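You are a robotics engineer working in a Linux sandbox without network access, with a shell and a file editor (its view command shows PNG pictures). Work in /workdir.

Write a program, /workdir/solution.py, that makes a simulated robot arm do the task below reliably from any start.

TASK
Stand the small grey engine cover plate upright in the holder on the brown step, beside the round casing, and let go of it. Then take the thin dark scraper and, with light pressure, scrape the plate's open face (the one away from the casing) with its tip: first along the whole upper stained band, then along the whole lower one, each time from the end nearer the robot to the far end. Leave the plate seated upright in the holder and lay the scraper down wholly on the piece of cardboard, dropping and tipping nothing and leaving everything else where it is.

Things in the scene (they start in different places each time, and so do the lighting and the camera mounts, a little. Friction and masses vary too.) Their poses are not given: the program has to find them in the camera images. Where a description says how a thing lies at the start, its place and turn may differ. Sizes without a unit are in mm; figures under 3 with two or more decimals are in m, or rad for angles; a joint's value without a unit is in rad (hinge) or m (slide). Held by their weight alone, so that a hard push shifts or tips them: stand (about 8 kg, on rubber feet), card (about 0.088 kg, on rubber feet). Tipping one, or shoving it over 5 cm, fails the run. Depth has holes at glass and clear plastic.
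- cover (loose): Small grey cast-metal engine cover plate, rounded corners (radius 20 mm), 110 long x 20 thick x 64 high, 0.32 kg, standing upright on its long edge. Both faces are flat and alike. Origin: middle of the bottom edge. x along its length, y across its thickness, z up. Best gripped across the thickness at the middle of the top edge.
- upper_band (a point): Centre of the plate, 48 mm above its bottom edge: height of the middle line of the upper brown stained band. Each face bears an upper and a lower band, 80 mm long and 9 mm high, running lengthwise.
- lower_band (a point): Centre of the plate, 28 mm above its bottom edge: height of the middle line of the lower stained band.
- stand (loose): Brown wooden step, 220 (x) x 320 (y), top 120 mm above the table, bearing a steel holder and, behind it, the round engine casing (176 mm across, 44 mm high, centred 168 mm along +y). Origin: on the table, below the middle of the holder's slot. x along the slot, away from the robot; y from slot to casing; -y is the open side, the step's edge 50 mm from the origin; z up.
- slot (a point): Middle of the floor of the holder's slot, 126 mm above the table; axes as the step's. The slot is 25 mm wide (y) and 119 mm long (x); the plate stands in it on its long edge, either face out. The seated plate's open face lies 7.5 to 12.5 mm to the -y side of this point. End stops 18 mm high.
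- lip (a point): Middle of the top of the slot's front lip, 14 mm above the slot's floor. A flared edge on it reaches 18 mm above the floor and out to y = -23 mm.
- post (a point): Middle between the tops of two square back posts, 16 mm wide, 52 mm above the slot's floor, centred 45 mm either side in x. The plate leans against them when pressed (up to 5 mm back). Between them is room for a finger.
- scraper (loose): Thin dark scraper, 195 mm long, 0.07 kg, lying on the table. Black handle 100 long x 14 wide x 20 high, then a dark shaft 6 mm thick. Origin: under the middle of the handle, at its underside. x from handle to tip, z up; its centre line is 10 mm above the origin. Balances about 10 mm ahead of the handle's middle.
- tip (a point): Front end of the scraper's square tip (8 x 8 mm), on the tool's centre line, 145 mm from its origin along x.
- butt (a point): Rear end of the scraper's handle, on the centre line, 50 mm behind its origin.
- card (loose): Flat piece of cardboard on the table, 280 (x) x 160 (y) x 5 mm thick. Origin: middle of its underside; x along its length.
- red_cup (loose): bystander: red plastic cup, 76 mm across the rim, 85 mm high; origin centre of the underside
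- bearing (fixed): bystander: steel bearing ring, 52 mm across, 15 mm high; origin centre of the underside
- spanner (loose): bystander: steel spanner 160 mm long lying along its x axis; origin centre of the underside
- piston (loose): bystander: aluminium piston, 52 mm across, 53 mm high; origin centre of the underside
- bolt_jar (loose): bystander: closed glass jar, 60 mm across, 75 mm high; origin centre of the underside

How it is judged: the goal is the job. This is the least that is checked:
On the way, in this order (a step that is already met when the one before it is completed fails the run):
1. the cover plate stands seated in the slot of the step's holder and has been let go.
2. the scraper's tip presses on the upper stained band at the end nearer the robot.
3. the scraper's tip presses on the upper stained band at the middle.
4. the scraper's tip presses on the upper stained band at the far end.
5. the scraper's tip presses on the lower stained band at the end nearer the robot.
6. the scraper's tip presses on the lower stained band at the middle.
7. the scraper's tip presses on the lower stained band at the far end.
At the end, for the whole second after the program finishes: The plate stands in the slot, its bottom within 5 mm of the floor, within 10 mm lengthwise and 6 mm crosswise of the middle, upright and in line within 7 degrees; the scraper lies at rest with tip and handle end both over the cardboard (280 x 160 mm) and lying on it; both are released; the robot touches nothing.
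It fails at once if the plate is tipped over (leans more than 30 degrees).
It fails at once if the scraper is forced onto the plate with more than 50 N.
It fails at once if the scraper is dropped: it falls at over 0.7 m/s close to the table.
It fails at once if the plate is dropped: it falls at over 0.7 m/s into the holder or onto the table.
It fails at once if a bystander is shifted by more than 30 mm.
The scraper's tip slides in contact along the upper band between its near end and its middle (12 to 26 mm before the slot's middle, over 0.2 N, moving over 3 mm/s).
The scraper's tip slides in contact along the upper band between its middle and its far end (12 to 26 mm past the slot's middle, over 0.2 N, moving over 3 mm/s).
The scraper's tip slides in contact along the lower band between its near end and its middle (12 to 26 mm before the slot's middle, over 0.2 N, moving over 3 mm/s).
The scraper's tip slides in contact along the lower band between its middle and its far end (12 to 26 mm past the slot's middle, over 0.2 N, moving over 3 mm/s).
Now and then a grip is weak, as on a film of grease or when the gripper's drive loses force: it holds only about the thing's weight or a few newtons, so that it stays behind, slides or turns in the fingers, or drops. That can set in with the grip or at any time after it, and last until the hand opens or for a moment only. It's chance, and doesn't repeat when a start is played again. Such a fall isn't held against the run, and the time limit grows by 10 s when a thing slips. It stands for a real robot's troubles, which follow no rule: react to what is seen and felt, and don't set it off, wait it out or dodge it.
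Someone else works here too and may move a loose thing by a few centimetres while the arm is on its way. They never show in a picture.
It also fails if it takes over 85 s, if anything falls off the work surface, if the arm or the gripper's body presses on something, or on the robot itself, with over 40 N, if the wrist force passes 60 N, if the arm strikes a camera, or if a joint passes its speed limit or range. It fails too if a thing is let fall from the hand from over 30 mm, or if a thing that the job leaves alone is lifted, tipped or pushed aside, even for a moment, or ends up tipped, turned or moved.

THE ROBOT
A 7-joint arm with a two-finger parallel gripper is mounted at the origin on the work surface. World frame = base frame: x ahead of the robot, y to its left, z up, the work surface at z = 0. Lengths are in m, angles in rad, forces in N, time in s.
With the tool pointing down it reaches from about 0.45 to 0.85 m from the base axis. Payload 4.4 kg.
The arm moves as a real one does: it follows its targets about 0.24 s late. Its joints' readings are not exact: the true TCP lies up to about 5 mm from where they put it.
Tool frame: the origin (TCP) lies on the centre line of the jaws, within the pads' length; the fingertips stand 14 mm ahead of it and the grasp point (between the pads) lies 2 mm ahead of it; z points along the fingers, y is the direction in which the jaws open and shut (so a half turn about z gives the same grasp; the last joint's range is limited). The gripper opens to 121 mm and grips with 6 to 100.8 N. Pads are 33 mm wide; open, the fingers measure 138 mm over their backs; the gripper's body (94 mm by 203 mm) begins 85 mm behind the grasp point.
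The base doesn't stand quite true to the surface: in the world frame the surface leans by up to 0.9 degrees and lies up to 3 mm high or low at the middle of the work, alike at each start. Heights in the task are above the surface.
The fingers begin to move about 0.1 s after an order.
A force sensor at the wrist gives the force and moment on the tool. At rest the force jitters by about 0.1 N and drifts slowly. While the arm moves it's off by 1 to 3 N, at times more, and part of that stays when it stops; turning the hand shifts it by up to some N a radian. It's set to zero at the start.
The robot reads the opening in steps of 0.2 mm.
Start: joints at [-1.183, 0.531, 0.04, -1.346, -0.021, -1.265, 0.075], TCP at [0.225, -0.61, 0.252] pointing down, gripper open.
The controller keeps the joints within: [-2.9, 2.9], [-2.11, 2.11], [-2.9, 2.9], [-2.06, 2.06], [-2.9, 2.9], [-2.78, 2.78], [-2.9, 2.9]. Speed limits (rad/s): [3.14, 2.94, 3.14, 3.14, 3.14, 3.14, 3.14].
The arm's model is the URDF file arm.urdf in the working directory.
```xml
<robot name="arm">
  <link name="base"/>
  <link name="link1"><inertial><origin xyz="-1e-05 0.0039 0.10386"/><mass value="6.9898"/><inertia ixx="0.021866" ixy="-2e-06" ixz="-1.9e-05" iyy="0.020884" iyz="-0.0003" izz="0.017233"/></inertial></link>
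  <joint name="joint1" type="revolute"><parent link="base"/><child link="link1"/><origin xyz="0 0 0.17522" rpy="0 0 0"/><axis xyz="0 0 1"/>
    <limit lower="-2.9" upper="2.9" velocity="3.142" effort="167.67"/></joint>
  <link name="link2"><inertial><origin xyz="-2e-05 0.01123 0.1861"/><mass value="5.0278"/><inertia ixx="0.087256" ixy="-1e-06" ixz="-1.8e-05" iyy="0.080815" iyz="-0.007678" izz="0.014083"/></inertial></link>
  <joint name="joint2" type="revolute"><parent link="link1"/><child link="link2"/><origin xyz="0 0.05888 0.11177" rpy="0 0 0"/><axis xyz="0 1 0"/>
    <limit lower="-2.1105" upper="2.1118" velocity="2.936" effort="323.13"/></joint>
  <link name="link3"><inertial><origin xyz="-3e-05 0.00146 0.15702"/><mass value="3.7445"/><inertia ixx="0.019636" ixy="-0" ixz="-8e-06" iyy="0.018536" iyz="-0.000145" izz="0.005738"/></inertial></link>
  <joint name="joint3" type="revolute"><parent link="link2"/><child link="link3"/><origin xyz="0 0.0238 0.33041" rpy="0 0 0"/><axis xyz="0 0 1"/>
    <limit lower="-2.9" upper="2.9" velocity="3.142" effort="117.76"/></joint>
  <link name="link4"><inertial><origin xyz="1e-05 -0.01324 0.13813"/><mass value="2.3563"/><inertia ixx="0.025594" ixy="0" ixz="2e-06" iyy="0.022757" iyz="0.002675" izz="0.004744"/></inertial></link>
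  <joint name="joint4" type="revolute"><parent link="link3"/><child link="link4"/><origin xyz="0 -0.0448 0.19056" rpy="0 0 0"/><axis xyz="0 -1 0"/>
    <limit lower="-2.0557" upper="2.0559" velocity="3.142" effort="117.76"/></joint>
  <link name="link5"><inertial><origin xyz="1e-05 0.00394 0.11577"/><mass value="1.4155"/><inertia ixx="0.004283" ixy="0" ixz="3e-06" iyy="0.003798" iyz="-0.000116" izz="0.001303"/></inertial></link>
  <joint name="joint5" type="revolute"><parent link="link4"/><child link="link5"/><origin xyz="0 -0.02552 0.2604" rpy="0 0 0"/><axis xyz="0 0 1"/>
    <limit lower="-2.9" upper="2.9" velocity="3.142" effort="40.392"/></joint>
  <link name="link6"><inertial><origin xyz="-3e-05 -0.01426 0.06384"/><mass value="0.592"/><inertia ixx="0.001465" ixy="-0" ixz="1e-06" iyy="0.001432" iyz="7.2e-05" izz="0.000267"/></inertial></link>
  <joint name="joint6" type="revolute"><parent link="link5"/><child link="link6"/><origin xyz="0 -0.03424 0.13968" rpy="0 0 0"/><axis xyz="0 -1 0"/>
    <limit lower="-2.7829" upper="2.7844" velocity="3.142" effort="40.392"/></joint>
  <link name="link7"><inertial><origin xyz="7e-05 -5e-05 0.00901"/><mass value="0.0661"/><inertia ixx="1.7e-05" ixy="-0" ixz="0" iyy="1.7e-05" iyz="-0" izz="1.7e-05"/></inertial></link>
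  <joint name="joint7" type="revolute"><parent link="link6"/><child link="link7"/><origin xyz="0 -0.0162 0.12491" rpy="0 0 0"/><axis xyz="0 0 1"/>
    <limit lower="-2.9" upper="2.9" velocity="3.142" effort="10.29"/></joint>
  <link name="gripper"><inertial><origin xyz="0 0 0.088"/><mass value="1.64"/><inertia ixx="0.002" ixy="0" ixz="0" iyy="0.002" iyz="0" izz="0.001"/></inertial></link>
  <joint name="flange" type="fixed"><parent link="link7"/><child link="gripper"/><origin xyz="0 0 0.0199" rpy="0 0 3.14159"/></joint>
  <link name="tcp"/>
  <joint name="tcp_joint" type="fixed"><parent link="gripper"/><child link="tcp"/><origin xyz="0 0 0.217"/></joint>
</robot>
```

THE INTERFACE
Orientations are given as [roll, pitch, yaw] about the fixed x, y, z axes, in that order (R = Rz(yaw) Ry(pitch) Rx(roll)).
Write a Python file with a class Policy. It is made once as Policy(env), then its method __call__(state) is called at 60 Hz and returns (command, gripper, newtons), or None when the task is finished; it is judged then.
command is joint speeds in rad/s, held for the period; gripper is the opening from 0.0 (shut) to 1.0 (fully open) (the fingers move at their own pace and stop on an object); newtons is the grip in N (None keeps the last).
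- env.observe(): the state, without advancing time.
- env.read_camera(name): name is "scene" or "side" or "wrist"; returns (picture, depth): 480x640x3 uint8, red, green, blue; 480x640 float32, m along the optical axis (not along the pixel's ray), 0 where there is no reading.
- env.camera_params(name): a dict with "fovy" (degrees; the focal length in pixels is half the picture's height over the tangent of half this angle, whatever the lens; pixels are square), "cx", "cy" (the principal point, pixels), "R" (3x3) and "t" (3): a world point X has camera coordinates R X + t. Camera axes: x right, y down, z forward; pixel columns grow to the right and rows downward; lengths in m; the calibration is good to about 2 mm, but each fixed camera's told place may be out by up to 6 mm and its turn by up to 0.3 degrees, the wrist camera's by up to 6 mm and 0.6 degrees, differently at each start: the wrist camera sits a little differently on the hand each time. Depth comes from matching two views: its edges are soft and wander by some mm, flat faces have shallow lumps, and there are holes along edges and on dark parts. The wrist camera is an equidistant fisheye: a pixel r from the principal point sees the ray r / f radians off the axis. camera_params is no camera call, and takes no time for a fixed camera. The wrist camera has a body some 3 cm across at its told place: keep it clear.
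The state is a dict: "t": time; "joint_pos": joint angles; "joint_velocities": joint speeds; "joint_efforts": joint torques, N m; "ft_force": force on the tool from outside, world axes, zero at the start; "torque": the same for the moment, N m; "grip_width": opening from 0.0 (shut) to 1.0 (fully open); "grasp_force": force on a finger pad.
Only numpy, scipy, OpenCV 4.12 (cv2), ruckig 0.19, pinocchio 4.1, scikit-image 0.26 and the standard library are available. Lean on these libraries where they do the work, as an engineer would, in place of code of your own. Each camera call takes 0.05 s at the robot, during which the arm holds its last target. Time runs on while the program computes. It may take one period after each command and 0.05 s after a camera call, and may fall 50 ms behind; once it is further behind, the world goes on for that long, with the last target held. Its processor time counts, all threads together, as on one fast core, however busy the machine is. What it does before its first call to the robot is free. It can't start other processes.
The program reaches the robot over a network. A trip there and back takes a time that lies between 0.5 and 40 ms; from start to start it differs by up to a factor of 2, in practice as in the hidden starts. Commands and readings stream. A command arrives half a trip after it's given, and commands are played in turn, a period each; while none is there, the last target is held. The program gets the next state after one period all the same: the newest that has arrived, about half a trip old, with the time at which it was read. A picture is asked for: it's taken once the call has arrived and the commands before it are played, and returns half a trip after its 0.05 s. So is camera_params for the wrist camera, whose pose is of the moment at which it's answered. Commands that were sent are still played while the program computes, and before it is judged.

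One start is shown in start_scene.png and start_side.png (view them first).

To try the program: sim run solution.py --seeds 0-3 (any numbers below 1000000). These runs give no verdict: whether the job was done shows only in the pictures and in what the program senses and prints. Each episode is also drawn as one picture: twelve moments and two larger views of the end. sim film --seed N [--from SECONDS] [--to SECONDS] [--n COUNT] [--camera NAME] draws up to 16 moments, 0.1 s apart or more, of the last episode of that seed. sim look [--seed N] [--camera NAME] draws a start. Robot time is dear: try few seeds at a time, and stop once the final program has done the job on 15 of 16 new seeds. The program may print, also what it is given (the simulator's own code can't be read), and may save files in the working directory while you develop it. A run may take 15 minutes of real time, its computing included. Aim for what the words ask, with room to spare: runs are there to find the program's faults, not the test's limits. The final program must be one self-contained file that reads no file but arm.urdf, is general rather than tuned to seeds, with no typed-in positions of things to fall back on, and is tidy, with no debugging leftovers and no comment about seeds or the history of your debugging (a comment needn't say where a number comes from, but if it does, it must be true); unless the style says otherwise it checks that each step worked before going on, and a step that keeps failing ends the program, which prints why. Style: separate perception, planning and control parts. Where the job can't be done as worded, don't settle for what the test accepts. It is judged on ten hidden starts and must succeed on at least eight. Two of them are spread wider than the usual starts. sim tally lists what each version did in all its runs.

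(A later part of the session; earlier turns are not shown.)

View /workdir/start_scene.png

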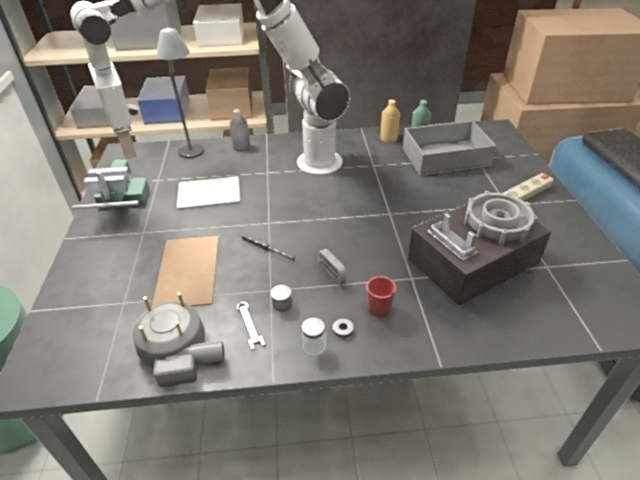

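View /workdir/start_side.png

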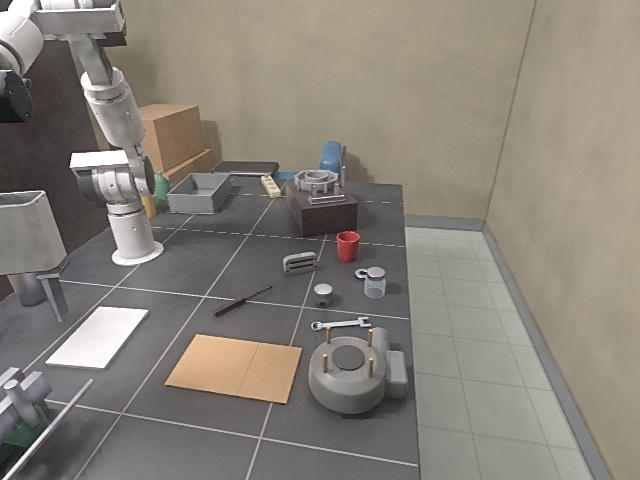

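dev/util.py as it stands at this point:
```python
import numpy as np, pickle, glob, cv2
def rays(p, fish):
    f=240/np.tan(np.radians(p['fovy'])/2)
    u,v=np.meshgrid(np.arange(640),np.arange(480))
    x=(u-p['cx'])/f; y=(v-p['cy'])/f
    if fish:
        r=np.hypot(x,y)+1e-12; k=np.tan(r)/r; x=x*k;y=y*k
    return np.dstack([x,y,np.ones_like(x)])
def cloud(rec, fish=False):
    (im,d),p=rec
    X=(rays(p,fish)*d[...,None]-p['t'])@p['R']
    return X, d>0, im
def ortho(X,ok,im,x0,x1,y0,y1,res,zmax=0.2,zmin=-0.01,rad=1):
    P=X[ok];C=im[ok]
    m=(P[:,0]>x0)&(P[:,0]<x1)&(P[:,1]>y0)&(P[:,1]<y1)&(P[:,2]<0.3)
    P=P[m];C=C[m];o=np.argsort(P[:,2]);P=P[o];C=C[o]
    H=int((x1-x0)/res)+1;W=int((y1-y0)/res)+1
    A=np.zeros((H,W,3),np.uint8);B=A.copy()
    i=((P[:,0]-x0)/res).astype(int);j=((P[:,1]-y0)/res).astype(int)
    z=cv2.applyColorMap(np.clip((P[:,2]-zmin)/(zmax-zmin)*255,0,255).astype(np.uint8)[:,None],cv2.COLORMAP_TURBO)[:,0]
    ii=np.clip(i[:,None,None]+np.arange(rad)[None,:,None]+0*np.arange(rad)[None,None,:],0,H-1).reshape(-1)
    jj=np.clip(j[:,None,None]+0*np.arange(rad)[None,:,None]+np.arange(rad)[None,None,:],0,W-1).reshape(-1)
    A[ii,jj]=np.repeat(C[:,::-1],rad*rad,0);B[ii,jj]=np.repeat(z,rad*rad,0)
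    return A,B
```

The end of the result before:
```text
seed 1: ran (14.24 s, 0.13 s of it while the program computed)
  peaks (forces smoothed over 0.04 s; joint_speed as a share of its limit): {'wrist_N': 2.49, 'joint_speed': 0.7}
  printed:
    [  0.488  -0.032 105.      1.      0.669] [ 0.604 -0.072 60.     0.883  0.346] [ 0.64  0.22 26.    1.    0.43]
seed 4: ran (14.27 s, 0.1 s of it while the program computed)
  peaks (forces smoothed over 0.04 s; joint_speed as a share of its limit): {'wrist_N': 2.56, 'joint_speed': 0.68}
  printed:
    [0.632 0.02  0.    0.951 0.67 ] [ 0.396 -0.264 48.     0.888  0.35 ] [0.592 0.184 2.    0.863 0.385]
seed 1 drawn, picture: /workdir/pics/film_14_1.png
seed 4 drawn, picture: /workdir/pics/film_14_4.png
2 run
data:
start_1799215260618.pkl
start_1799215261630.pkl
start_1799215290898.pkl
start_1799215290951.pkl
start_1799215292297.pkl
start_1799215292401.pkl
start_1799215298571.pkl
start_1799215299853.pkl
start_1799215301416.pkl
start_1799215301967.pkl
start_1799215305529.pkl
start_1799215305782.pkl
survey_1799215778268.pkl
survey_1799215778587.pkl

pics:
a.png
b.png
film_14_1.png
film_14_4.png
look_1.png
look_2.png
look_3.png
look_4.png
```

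```bash
cd /workdir/dev; cat > v4.py <<'E'
from util import *
for k,f in enumerate(sorted(glob.glob('../data/survey_*'))):
    d=pickle.load(open(f,'rb'));rows=[]
    for n,(a,b) in dict(plate=(0,.08),scraper=(0,.03),stand=(.11,.19),stand2=(.11,.19)).items():
        X,ok,im=cloud(d[n],True)
        z=cv2.applyColorMap(np.clip((X[...,2]-a)/(b-a)*255,0,255).astype(np.uint8),cv2.COLORMAP_TURBO);z[~ok]=255
        rows.append(np.hstack([im[:350,:,::-1],z[:350]]))
    cv2.imwrite('../pics/%s.png'%'ab'[k],np.vstack(rows))
    L=d['log']
    if k==0:
      for st,q in L[::12]: print('%.2f'%st['t'],np.round(st['ft_force'],2),np.round(st['torque'],3),np.round((st['joint_pos']-q)*1000,1),round(st['grip_width'],3))
E
python3 v4.py
```

View /workdir/pics/a.png

View /workdir/pics/b.png

```text
0.00 [0. 0. 0.] [ 0.005 -0.012  0.004] [0. 0. 0. 0. 0. 0. 0.] 1.0
0.48 [-0.31 -0.    0.06] [-0.011  0.054 -0.004] [-15.8   3.7   0.5   5.9  -0.3  -2.1 -16. ] 1.0
0.68 [-1.7  -0.39 -1.22] [-0.126  0.164 -0.001] [-92.8  21.9   3.   34.4  -2.1 -12.4 -93. ] 1.0
0.88 [-2.44 -1.85 -0.09] [-0.174  0.16   0.004] [-196.2   45.8    6.    71.7   -5.2  -25.8 -199.2] 1.0
1.08 [-2.15 -0.99  1.17] [-0.151 -0.024 -0.003] [-258.1   60.3    8.9   94.8   -5.8  -34.  -264.7] 1.0
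1.28 [2.19 0.75 0.96] [-0.058 -0.139 -0.   ] [-272.5   63.6   10.5  100.9   -5.6  -36.2 -282.9] 1.0
1.48 [2.6  1.56 1.11] [ 0.016 -0.148  0.01 ] [-258.7   60.2   10.4   96.3   -5.2  -34.6 -270.3] 1.0
1.68 [-0.02  2.23  0.01] [ 0.199 -0.094 -0.001] [-181.2   41.7    8.4   68.3   -3.3  -24.9 -192.6] 1.0
1.88 [-0.9   3.43  1.92] [0.208 0.018 0.003] [-77.3  17.    5.   30.4  -1.4 -11.6 -86.7] 1.0
2.08 [ 0.62  1.98 -0.28] [ 0.12   0.012 -0.004] [-16.8   3.    2.2   7.9  -0.6  -3.2 -22.3] 1.0
2.28 [0.49 0.51 0.18] [ 0.005  0.002 -0.016] [-4.7  0.7  0.1  2.  -0.6 -0.7 -4.7] 1.0
2.48 [-0.01  0.61 -0.47] [ 0.012 -0.017  0.004] [-2.4 -0.1 -0.2  0.6 -0.3 -0.1 -0.9] 1.0
2.68 [ 0.12  0.19 -0.1 ] [ 0.02   0.002 -0.019] [-1.  -0.5 -0.2  0.2 -0.2 -0.  -0.2] 1.0
2.88 [-0.47  0.53 -0.09] [-0.001  0.001  0.001] [-5.1 -5.7  6.6  2.3 -4.4 -6.6  4. ] 0.97
3.08 [-0.44 -0.13  0.6 ] [-0.022  0.002 -0.01 ] [-48.4 -52.6  66.   22.5 -41.4 -65.   39.2] 0.718
3.28 [ 0.88  0.88 -0.04] [-0.034 -0.026  0.002] [ -91.4  -96.1  124.1   41.9  -78.1 -123.    74.2] 0.511
3.48 [ 1.02  0.36 -1.64] [-0.025 -0.03  -0.003] [ -75.3  -77.7  102.3   34.3  -65.  -102.5   62.3] 0.501
3.68 [-0.54  0.1  -2.77] [-0.021 -0.     0.007] [-24.6 -24.1  34.   11.1 -22.7 -35.8  22.3] 0.499
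3.88 [ 0.    0.11 -0.25] [-0.008  0.006 -0.002] [-5.2 -6.3  8.   2.8 -5.4 -8.2  5.2] 0.499
4.08 [-0.12  0.34 -0.03] [-0.011  0.015 -0.009] [-1.7 -3.2  2.   0.8 -1.3 -1.7  1.1] 0.499
4.28 [-0.08  0.39 -0.35] [-0.013 -0.003  0.002] [-0.8 -1.6  0.5  0.3 -0.4 -0.3  0.2] 0.499
4.53 [-0.23  0.31 -0.38] [ 0.006  0.006 -0.017] [-0.2 -1.   0.1 -0.1 -0.2  0.   1.3] 0.499
4.73 [-0.11  0.26  0.16] [ 0.007  0.025 -0.021] [  3.1  -6.1  -0.  -10.4  -1.1   4.9  69.6] 0.499
4.93 [-0.79  0.16 -0.09] [0.02  0.042 0.006] [ 1.250e+01 -1.990e+01 -1.000e-01 -3.540e+01 -3.500e+00  1.730e+01
  2.493e+02] 0.499
5.13 [0.9  0.57 0.35] [0.005 0.019 0.012] [ 2.020e+01 -3.290e+01 -1.000e-01 -5.900e+01 -5.800e+00  2.830e+01
  4.234e+02] 0.499
5.33 [-0.95 -0.18 -0.06] [ 0.016 -0.002  0.017] [ 2.270e+01 -3.720e+01 -1.000e-01 -6.720e+01 -6.700e+00  3.240e+01
  4.874e+02] 0.499
5.53 [1.36 1.12 0.87] [0.031 0.001 0.029] [ 2.320e+01 -3.800e+01 -1.000e-01 -6.900e+01 -6.900e+00  3.340e+01
  5.024e+02] 0.499
5.73 [-0.51  3.54 -0.17] [ 0.045 -0.019  0.035] [ 2.260e+01 -3.680e+01 -1.000e-01 -6.700e+01 -6.700e+00  3.250e+01
  4.881e+02] 0.499
5.93 [ 0.48  1.76 -0.51] [ 0.031 -0.047  0.048] [ 16.9 -26.7  -0.  -49.2  -5.   24.4 358.3] 0.499
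6.13 [ 0.87  2.63 -0.37] [ 0.029 -0.053  0.059] [  8.3 -11.5  -0.  -22.3  -2.4  11.9 160.8] 0.499
6.33 [-0.61  2.2  -0.73] [ 0.034 -0.016  0.033] [ 3.3 -2.8 -0.  -6.4 -0.7  4.3 41.3] 0.499
6.53 [-0.02  2.16 -0.13] [0.047 0.002 0.03 ] [ 1.6 -1.2 -0.  -1.8 -0.2  1.3  8.8] 0.499
6.73 [-0.34  1.92  0.25] [ 0.032 -0.001  0.043] [ 0.5 -1.  -0.  -0.5 -0.2  0.4  1.7] 0.499
6.93 [-0.24  2.43 -0.13] [0.027 0.015 0.028] [ 0.1 -0.8 -0.  -0.1 -0.1  0.1  0.3] 0.499
7.19 [-0.35  2.4   0.02] [0.042 0.004 0.033] [  4.5   4.6  -7.5  -3.4   5.4   7.7 -19.2] 0.499
7.39 [-0.94  0.92 -1.39] [0.026 0.02  0.045] [  36.7   43.6  -60.9  -27.6   44.1   62.  -150.2] 0.499
7.59 [-0.91  1.78 -2.02] [ 0.015 -0.027  0.036] [  71.1   83.3 -115.4  -53.    84.7  120.  -290.9] 0.499
7.79 [-1.53  0.38  2.38] [ 0.01  -0.038  0.009] [  66.1   76.4 -107.5  -49.    79.5  112.7 -274.1] 0.499
7.99 [-0.72  2.4   3.28] [ 0.002 -0.01   0.023] [  28.    31.   -47.   -20.6   35.2   49.6 -122.2] 0.499
8.19 [0.07 2.66 0.03] [ 0.015 -0.008  0.038] [  5.9   5.9 -12.   -4.5   9.1  12.1 -30.6] 0.499
8.39 [0.19 1.45 0.2 ] [ 0.03  -0.012  0.023] [ 1.4  1.7 -3.2 -1.3  2.1  2.6 -6.5] 0.499
8.59 [ 0.12  1.88 -0.07] [ 0.037 -0.013  0.027] [ 0.7  0.4 -0.9 -0.4  0.4  0.6 -1.3] 0.499
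8.79 [ 0.18  2.04 -0.02] [ 0.026 -0.027  0.038] [ 0.3 -0.3 -0.3 -0.1  0.   0.1 -0.2] 0.499
8.99 [-0.05  1.73 -0.22] [0.006 0.003 0.031] [-15.8  -5.8  -0.2  -5.8  -0.1   0.7 -15.1] 0.499
9.19 [ 0.12 -0.47  1.42] [-0.155  0.034  0.026] [-92.7 -32.2  -0.2 -33.7  -0.7   3.9 -88.4] 0.499
9.39 [-0.87 -0.45 -1.38] [-0.148 -0.023  0.025] [-163.7  -55.1   -0.2  -60.1   -0.7    7.3 -159. ] 0.499
9.59 [0.53 2.78 1.51] [ 0.063 -0.08   0.026] [-1.524e+02 -5.090e+01 -1.000e-01 -5.630e+01 -7.000e-01  7.300e+00
 -1.507e+02] 0.499
9.79 [0.55 2.26 2.17] [ 0.252 -0.035  0.015] [-68.9 -23.2   1.3 -26.4  -0.5   3.8 -72.4] 0.499
9.99 [-0.    3.18 -1.02] [0.171 0.009 0.03 ] [-14.8  -5.7   1.6  -6.5  -0.4   1.  -18.6] 0.499
10.19 [0.71 2.22 0.43] [ 0.042 -0.013  0.027] [-4.6 -2.5  0.8 -1.5 -0.4  0.2 -3.9] 0.499
10.39 [ 0.43  1.52 -0.09] [ 0.021 -0.013  0.04 ] [-2.5 -1.5 -0.  -0.4 -0.5  0.  -0.7] 0.499
10.59 [ 0.55  1.84 -0.13] [ 0.034 -0.013  0.041] [-1.1 -0.9 -0.  -0.1 -0.5 -0.  -0.1] 0.499
10.84 [0.47 1.7  0.07] [ 0.027 -0.016  0.03 ] [ 2.2 -1.7 -0.  -0.9 -0.2 -0.1 19.2] 0.499
11.04 [-0.82  1.65  0.76] [0.08  0.031 0.037] [ 2.120e+01 -8.600e+00 -0.000e+00 -7.300e+00  1.000e-01 -5.000e-01
  1.511e+02] 0.499
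11.24 [-0.2   4.07  0.82] [0.092 0.02  0.014] [ 4.730e+01 -1.890e+01 -0.000e+00 -1.680e+01  1.000e-01 -1.500e+00
  3.487e+02] 0.499
11.44 [-0.79  0.58 -1.02] [0.08  0.004 0.015] [ 6.200e+01 -2.470e+01 -0.000e+00 -2.230e+01  1.000e-01 -2.700e+00
  4.663e+02] 0.499
11.64 [-1.04  0.49  0.29] [ 0.055 -0.007  0.018] [ 6.360e+01 -2.520e+01 -1.000e-01 -2.310e+01  1.000e-01 -3.200e+00
  4.845e+02] 0.499
11.84 [-1.04  1.25  2.01] [-0.008 -0.037  0.042] [ 4.800e+01 -1.900e+01 -1.000e-01 -1.750e+01  1.000e-01 -2.800e+00
  3.695e+02] 0.499
12.04 [ 0.38  1.54 -0.18] [-0.019 -0.015  0.037] [ 2.230e+01 -8.700e+00 -5.000e-01 -8.100e+00  1.000e-01 -2.300e+00
  1.738e+02] 0.499
12.24 [-1.25  1.87  0.63] [0.017 0.005 0.029] [ 6.1 -2.3 -0.5 -2.   0.1 -2.  46. ] 0.499
12.44 [-1.13  1.42  0.52] [0.027 0.008 0.036] [ 2.2 -1.1 -0.5 -0.4  0.1 -1.  10. ] 0.499
12.64 [-1.46  2.1   0.55] [0.069 0.024 0.024] [ 0.9 -0.9 -0.5 -0.1  0.1 -0.4  2. ] 0.499
12.84 [-1.26  2.19  0.26] [0.05  0.018 0.01 ] [ 0.3 -0.8 -0.5  0.   0.1 -0.1  0.4] 0.499
```

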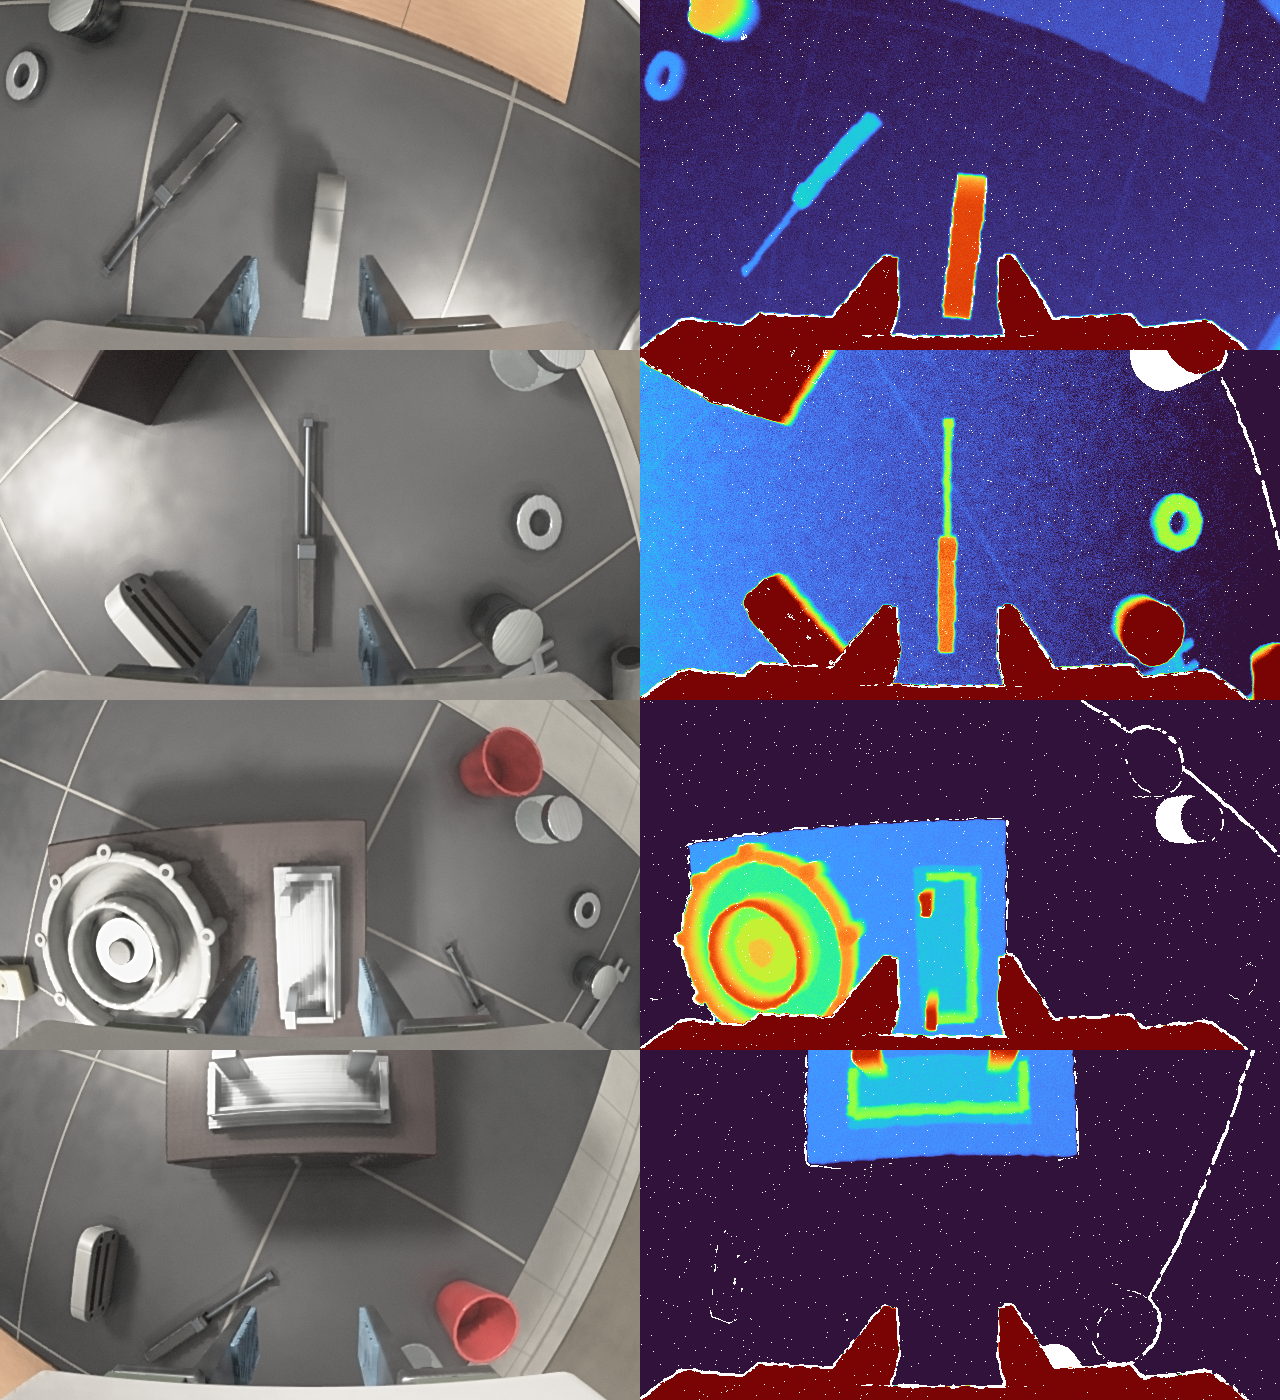

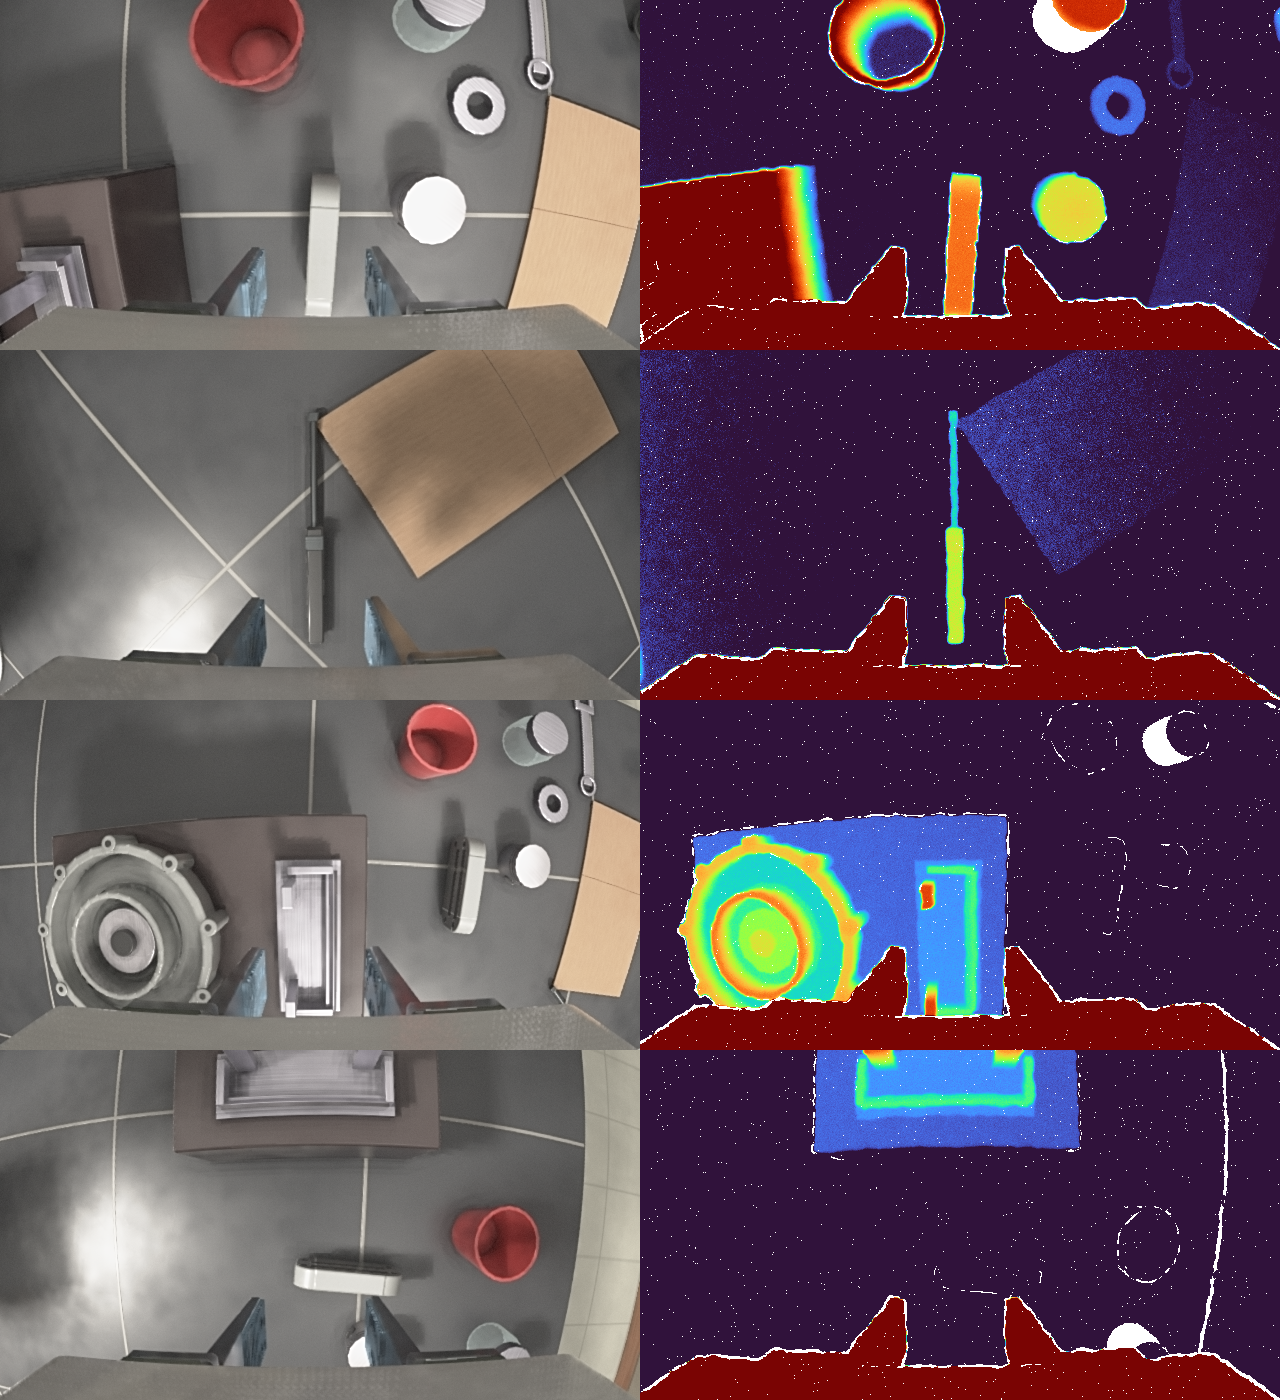

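```bash
cd /workdir/dev; cat > v5.py <<'E'
from util import *
import pinocchio as pin
np.set_printoptions(precision=2,suppress=True,linewidth=170)
m=pin.buildModelFromUrdf('../arm.urdf');dd=m.createData();fid=m.getFrameId('tcp')
def scat(P,i,j,k,rg,s=4000):
    A=np.full((int((rg[3]-rg[2])*s),int((rg[1]-rg[0])*s),3),255,np.uint8)
    u=((P[:,i]-rg[0])*s).astype(int);v=((P[:,j]-rg[2])*s).astype(int);o=(u>=0)&(v>=0)&(u<A.shape[1])&(v<A.shape[0])
    for g in np.arange(-.2,.3,.01):
        cv2.line(A,(int((g-rg[0])*s),0),(int((g-rg[0])*s),9999),(220,220,220) if abs(g)>1e-5 else (0,0,0));cv2.line(A,(0,int((g-rg[2])*s)),(9999,int((g-rg[2])*s)),(220,220,220)if abs(g)>1e-5 else (0,0,0))
    c=cv2.applyColorMap(np.clip((P[:,k]-rg[4])/(rg[5]-rg[4])*255,0,255).astype(np.uint8)[:,None],cv2.COLORMAP_TURBO)[:,0]
    A[v[o],u[o]]=c[o];return A
for k,f in enumerate(sorted(glob.glob('../data/start_*'))):
    d=pickle.load(open(f,'rb'))
    pin.framesForwardKinematics(m,dd,d['state']['joint_pos']);T=dd.oMf[fid]
    X,ok,im=cloud(d['wrist'],True);L=((X-T.translation)@T.rotation)[ok];L=L[L[:,2]<.04]
    if k==2: cv2.imwrite('../pics/a.png',np.hstack([scat(L,1,2,0,(-.12,.12,-.19,.03,-.02,.06)),scat(L,0,2,1,(-.04,.08,-.19,.03,-.1,.1))]))
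    B=L[(abs(L[:,1])<.05)&(L[:,2]<-.1)&(L[:,2]>-.15)]
    c=np.linalg.lstsq(np.c_[B[:,1],B[:,2]+.12,np.ones(len(B))],B[:,0],rcond=None)[0]
    out=[np.degrees(c[:2]),c[2]*1e3]
    for s in(-1,1):
        F=L[(L[:,1]*s>.05)&(L[:,1]*s<.075)&(L[:,2]>-.02)&(L[:,2]<.03)&(abs(L[:,0])<.03)]
        y=np.median(F[:,1]);I=F[abs(F[:,1]-y)<.0012];c=np.linalg.lstsq(np.c_[I[:,0],I[:,2],np.ones(len(I))],I[:,1],rcond=None)[0]
        O=F[((F[:,1]-y)*s>.002)&(F[:,2]<.008)]
        out+=[np.degrees(c[:2]),np.array([y,np.median(O[:,0]),np.percentile(I[:,2],97)])*1e3]
    print(k,*out)
E
python3 v5.py
```

View /workdir/pics/a.png

```text
0 [ 0.21 -1.34] 27.588390890024595 [ 0.36 -1.62] [-64.79  15.1    8.79] [0.16 0.81] [56.3  15.49  9.24]
1 [ 0.25 -1.33] 26.65173501319993 [ 0.35 -1.1 ] [-59.27  14.16   5.64] [0.98 0.53] [62.17 14.82  8.61]
2 [ 0.07 -1.45] 30.092274236332692 [-0.17 -1.14] [-60.72  17.87   7.4 ] [-0.07  0.57] [60.59 17.82  8.2 ]
3 [-0.19 -1.21] 25.71350524975821 [-0.93 -0.54] [-59.58  14.29  10.58] [0.86 1.38] [61.49 13.64  8.95]
4 [-0.21 -1.1 ] 34.157333106717914 [ 0.59 -1.11] [-59.28  22.34  12.29] [1.07 0.05] [62.17 22.12 13.16]
5 [ 0.38 -1.24] 31.427764660015004 [-0.34 -0.66] [-60.67  18.99  12.42] [1.16 0.32] [60.76 19.45 13.84]
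6 [ 0.22 -1.5 ] 29.405062920930295 [ 0.58 -1.19] [-59.64  16.71   6.25] [0.45 0.66] [62.52 17.44  6.99]
7 [ 0.39 -1.58] 29.93517903385951 [ 0.55 -0.71] [-62.37  16.93   8.56] [-0.29  0.63] [59.18 18.1   8.69]
8 [-0.23 -1.29] 28.361720547594867 [-0.08 -0.3 ] [-62.52  16.55   8.21] [0.76 1.3 ] [58.93 16.1   7.54]
9 [ 0.05 -0.79] 29.362773943231193 [-0.2  -0.02] [-58.29  18.26   8.73] [0.62 0.45] [63.13 18.22  8.24]
10 [-0.03 -1.27] 25.153706412207043 [-0.22  0.47] [-58.93  12.84  11.33] [0.93 0.89] [63.18 13.1  12.19]
11 [ 0.21 -1.17] 26.452592849413932 [-0.55 -0.74] [-64.74  14.    11.92] [0.73 0.35] [56.59 14.89 14.06]
```

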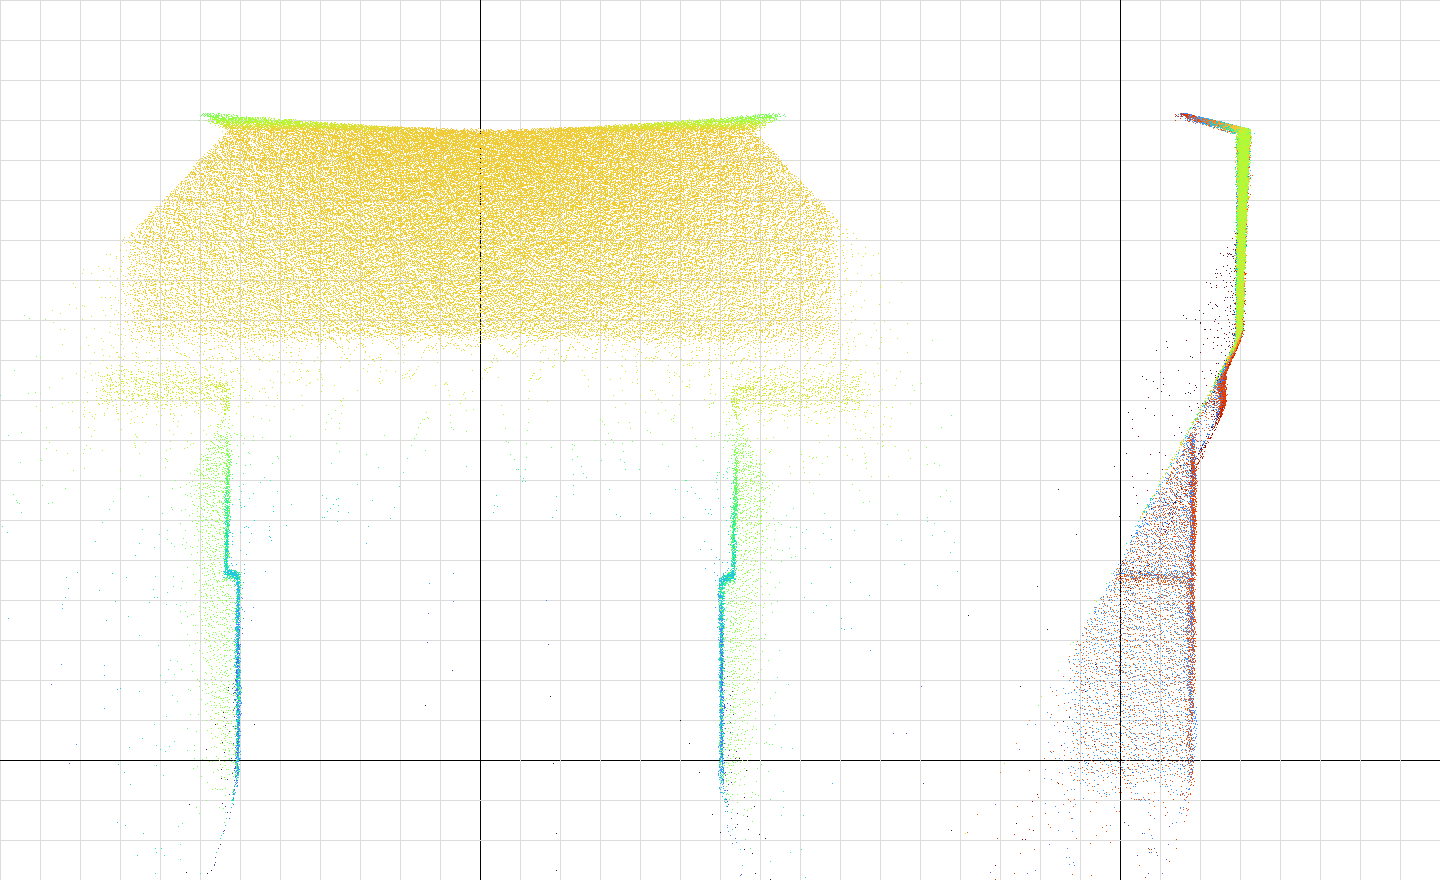

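```bash
cd /workdir/dev; cat > v6.py <<'E'
exec(open('v5.py').read().split('for k,f')[0])
zs=[]
for k,f in enumerate(sorted(glob.glob('../data/start_*'))):
    d=pickle.load(open(f,'rb'))
    pin.framesForwardKinematics(m,dd,d['state']['joint_pos']);T=dd.oMf[fid]
    X,ok,im=cloud(d['wrist'],True);L=((X-T.translation)@T.rotation)[ok];L=L[L[:,2]<.04];o=[]
    for s in(-1,1):
        F=L[(L[:,1]*s>.05)&(L[:,1]*s<.08)&(abs(L[:,0])<.03)]
        A=F[(F[:,2]>-.035)&(F[:,2]<0)];y=np.percentile(A[:,1]*s,30);e=F[:,1]*s-y
        x=np.median(F[(e>.002)&(F[:,2]>-.035)&(F[:,2]<0),0])
        S=F[(e>.001)&(e<.0023)&(F[:,0]<x-.003)&(F[:,2]>-.06)&(F[:,2]<-.03)]
        o+=[x,y,np.median(S[:,2]),len(S)/1e3]
    print(np.array(o)*1e3);zs.append(o)
print(np.mean(zs,0)*1e3)
for k,f in enumerate(sorted(glob.glob('../data/survey_*'))):
    d=pickle.load(open(f,'rb'))
    X,ok,im=cloud(d['stand'],True);P=X[ok];P=P[(P[:,2]>.11)&(P[:,2]<.2)]
    pin.framesForwardKinematics(m,dd,d['stand_st']['joint_pos']);T=dd.oMf[fid]
    L=(P-T.translation)@T.rotation*[1,-1,-1]+[0,0,.25]
    top=L[(abs(L[:,1])<.03)&(L[:,0]>.085)&(L[:,0]<.1)];L[:,2]-=np.median(top[:,2])
    if k==0: cv2.imwrite('../pics/a.png',np.hstack([scat(L,1,0,2,(-.07,.07,-.09,.12,0,.03),5000),np.vstack([scat(L[(abs(L[:,0])<.03)],1,2,0,(-.07,.07,-.01,.06,-.1,.1),5000),scat(L[(abs(L[:,0]-.045)<.005)],1,2,0,(-.07,.07,-.01,.06,-.1,.1),5000),scat(L[(abs(L[:,1])<.005)],0,2,1,(-.07,.07,-.01,.06,-.1,.1),5000)])]))
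E
python3 v6.py
```

View /workdir/pics/a.png

```text
[ 14.96  64.44 -44.87 130.    15.85  55.99 -44.32 120.  ]
[ 14.25  58.69 -46.31 126.    15.03  61.86 -44.78 120.  ]
[ 17.86  60.43 -46.52 109.    18.01  60.33 -45.49 106.  ]
[ 14.21  59.11 -43.39 105.    13.73  61.05 -43.94 128.  ]
[ 22.33  58.91 -41.13  94.    22.06  61.79 -41.38  96.  ]
[ 18.77  60.3  -39.62  99.    19.44  60.32 -39.12  91.  ]
[ 16.82  59.07 -48.02 117.    17.72  62.15 -47.66 139.  ]
[ 17.11  62.   -45.35  94.    18.13  58.85 -46.39 171.  ]
[ 16.65  62.33 -44.16 124.    16.2   58.29 -45.37 131.  ]
[ 17.94  58.05 -44.99  99.    18.29  62.87 -45.35 152.  ]
[ 13.1   58.74 -40.41  97.    13.17  62.51 -41.89 123.  ]
[ 14.03  64.41 -41.07  99.    14.84  56.23 -40.06  97.  ]
[ 16.5   60.54 -43.82 107.75  16.87  60.19 -43.81 122.83]
Traceback (most recent call last):
  File "/workdir/dev/v6.py", line 21, in <module>
    if k==0: cv2.imwrite('../pics/a.png',np.hstack([scat(L,1,0,2,(-.07,.07,-.09,.12,0,.03),5000),np.vstack([scat(L[(abs(L[:,0])<.03)],1,2,0,(-.07,.07,-.01,.06,-.1,.1),5000),scat(L[(abs(L[:,0]-.045)<.005)],1,2,0,(-.07,.07,-.01,.06,-.1,.1),5000),scat(L[(abs(L[:,1])<.005)],0,2,1,(-.07,.07,-.01,.06,-.1,.1),5000)])]))
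                                         ~~~~~~~~~^^^^^^^^^^^^^^^^^^^^^^^^^^^^^^^^^^^^^^^^^^^^^^^^^^^^^^^^^^^^^^^^^^^^^^^^^^^^^^^^^^^^^^^^^^^^^^^^^^^^^^^^^^^^^^^^^^^^^^^^^^^^^^^^^^^^^^^^^^^^^^^^^^^^^^^^^^^^^^^^^^^^^^^^^^^^^^^^^^^^^^^^^^^^^^^^^^^^^^^^^^^^^^^^^^^^^^^^^^^^^^^^^^^^^^^^^^^^^^^^^^^^^^^^^^^^^^^^^^^^^^^
ValueError: all the input array dimensions except for the concatenation axis must match exactly, but along dimension 0, the array at index 0 has size 1050 and the array at index 1 has size 1047
```

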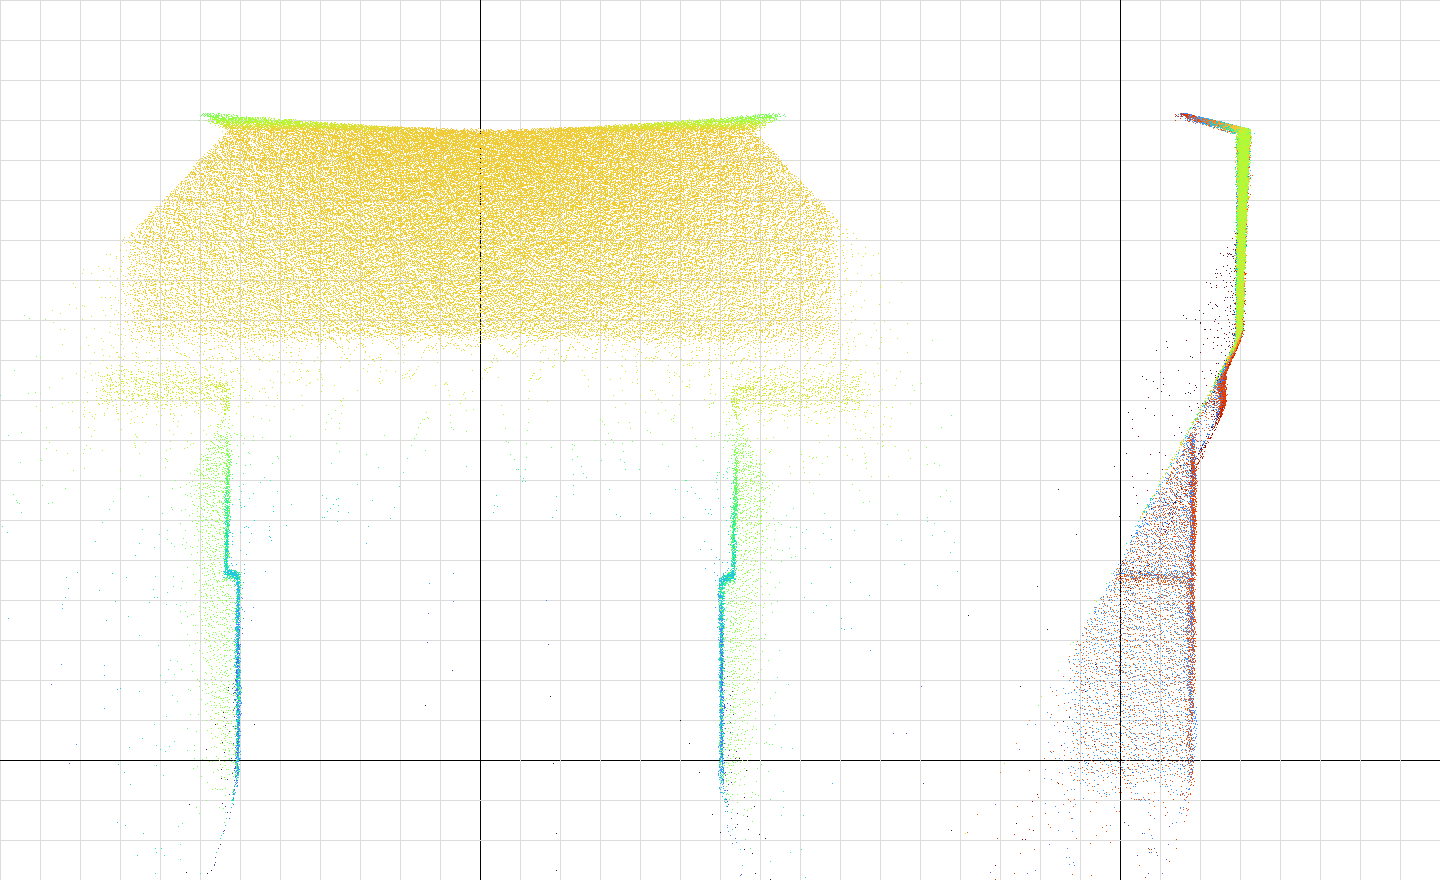

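```bash
cd /workdir/dev; sed -i 's/(-.07,.07,-.09,.12,0,.03),5000)/(-.07,.07,-.09,.12,0,.03),5000)[:1047]/' v6.py; python3 v6.py | tail -1
```

View /workdir/pics/a.png

```text
[ 16.5   60.54 -43.82 107.75  16.87  60.19 -43.81 122.83]
```

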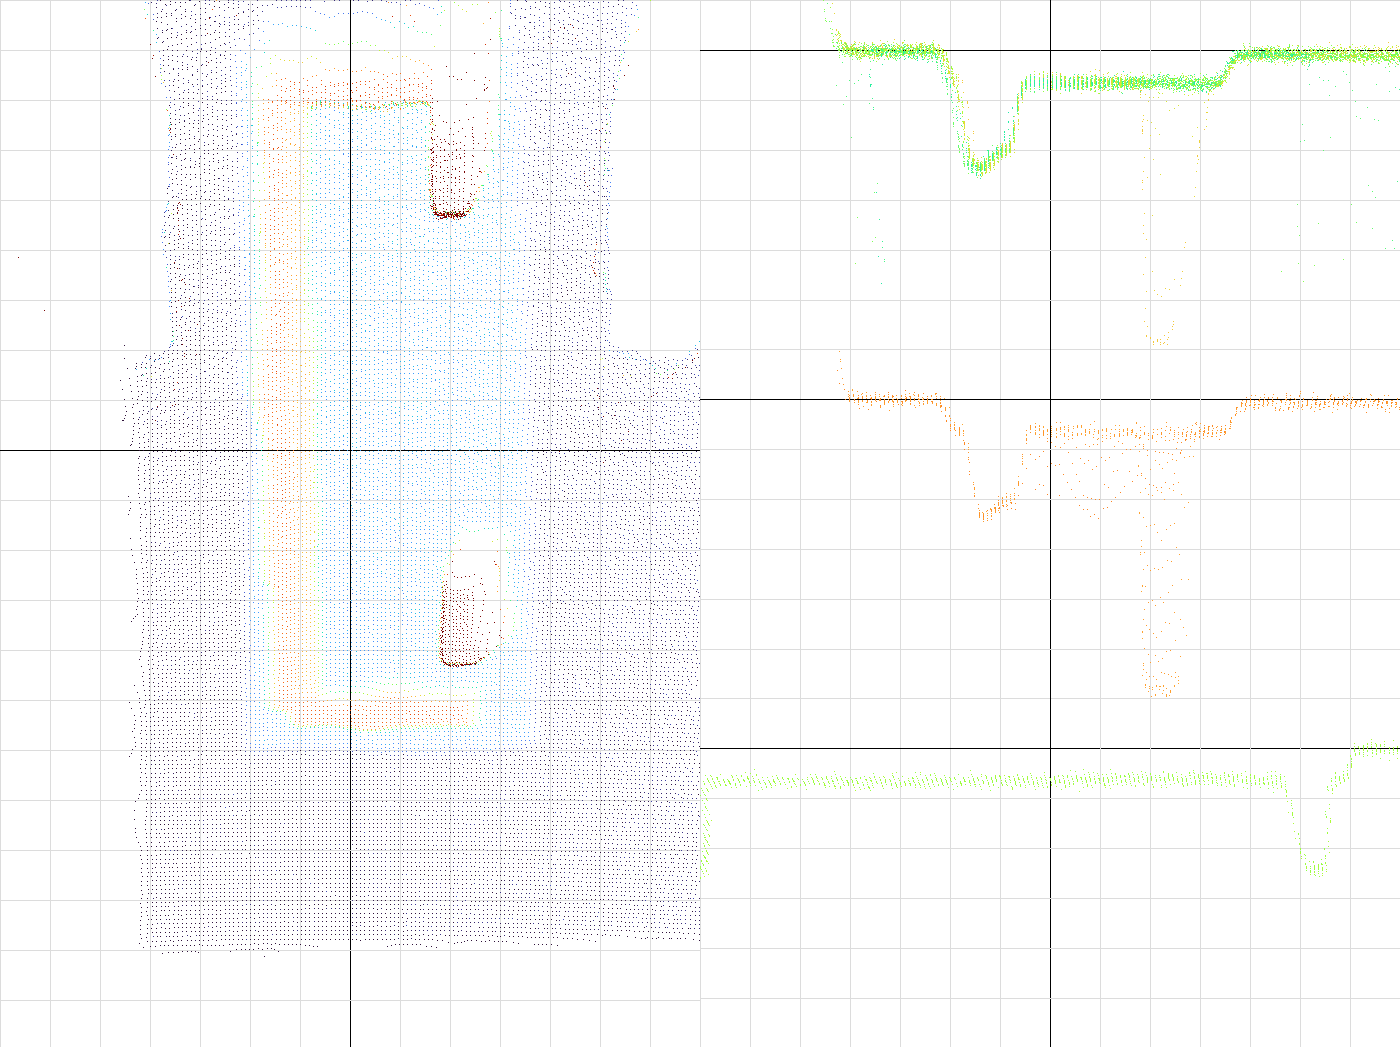

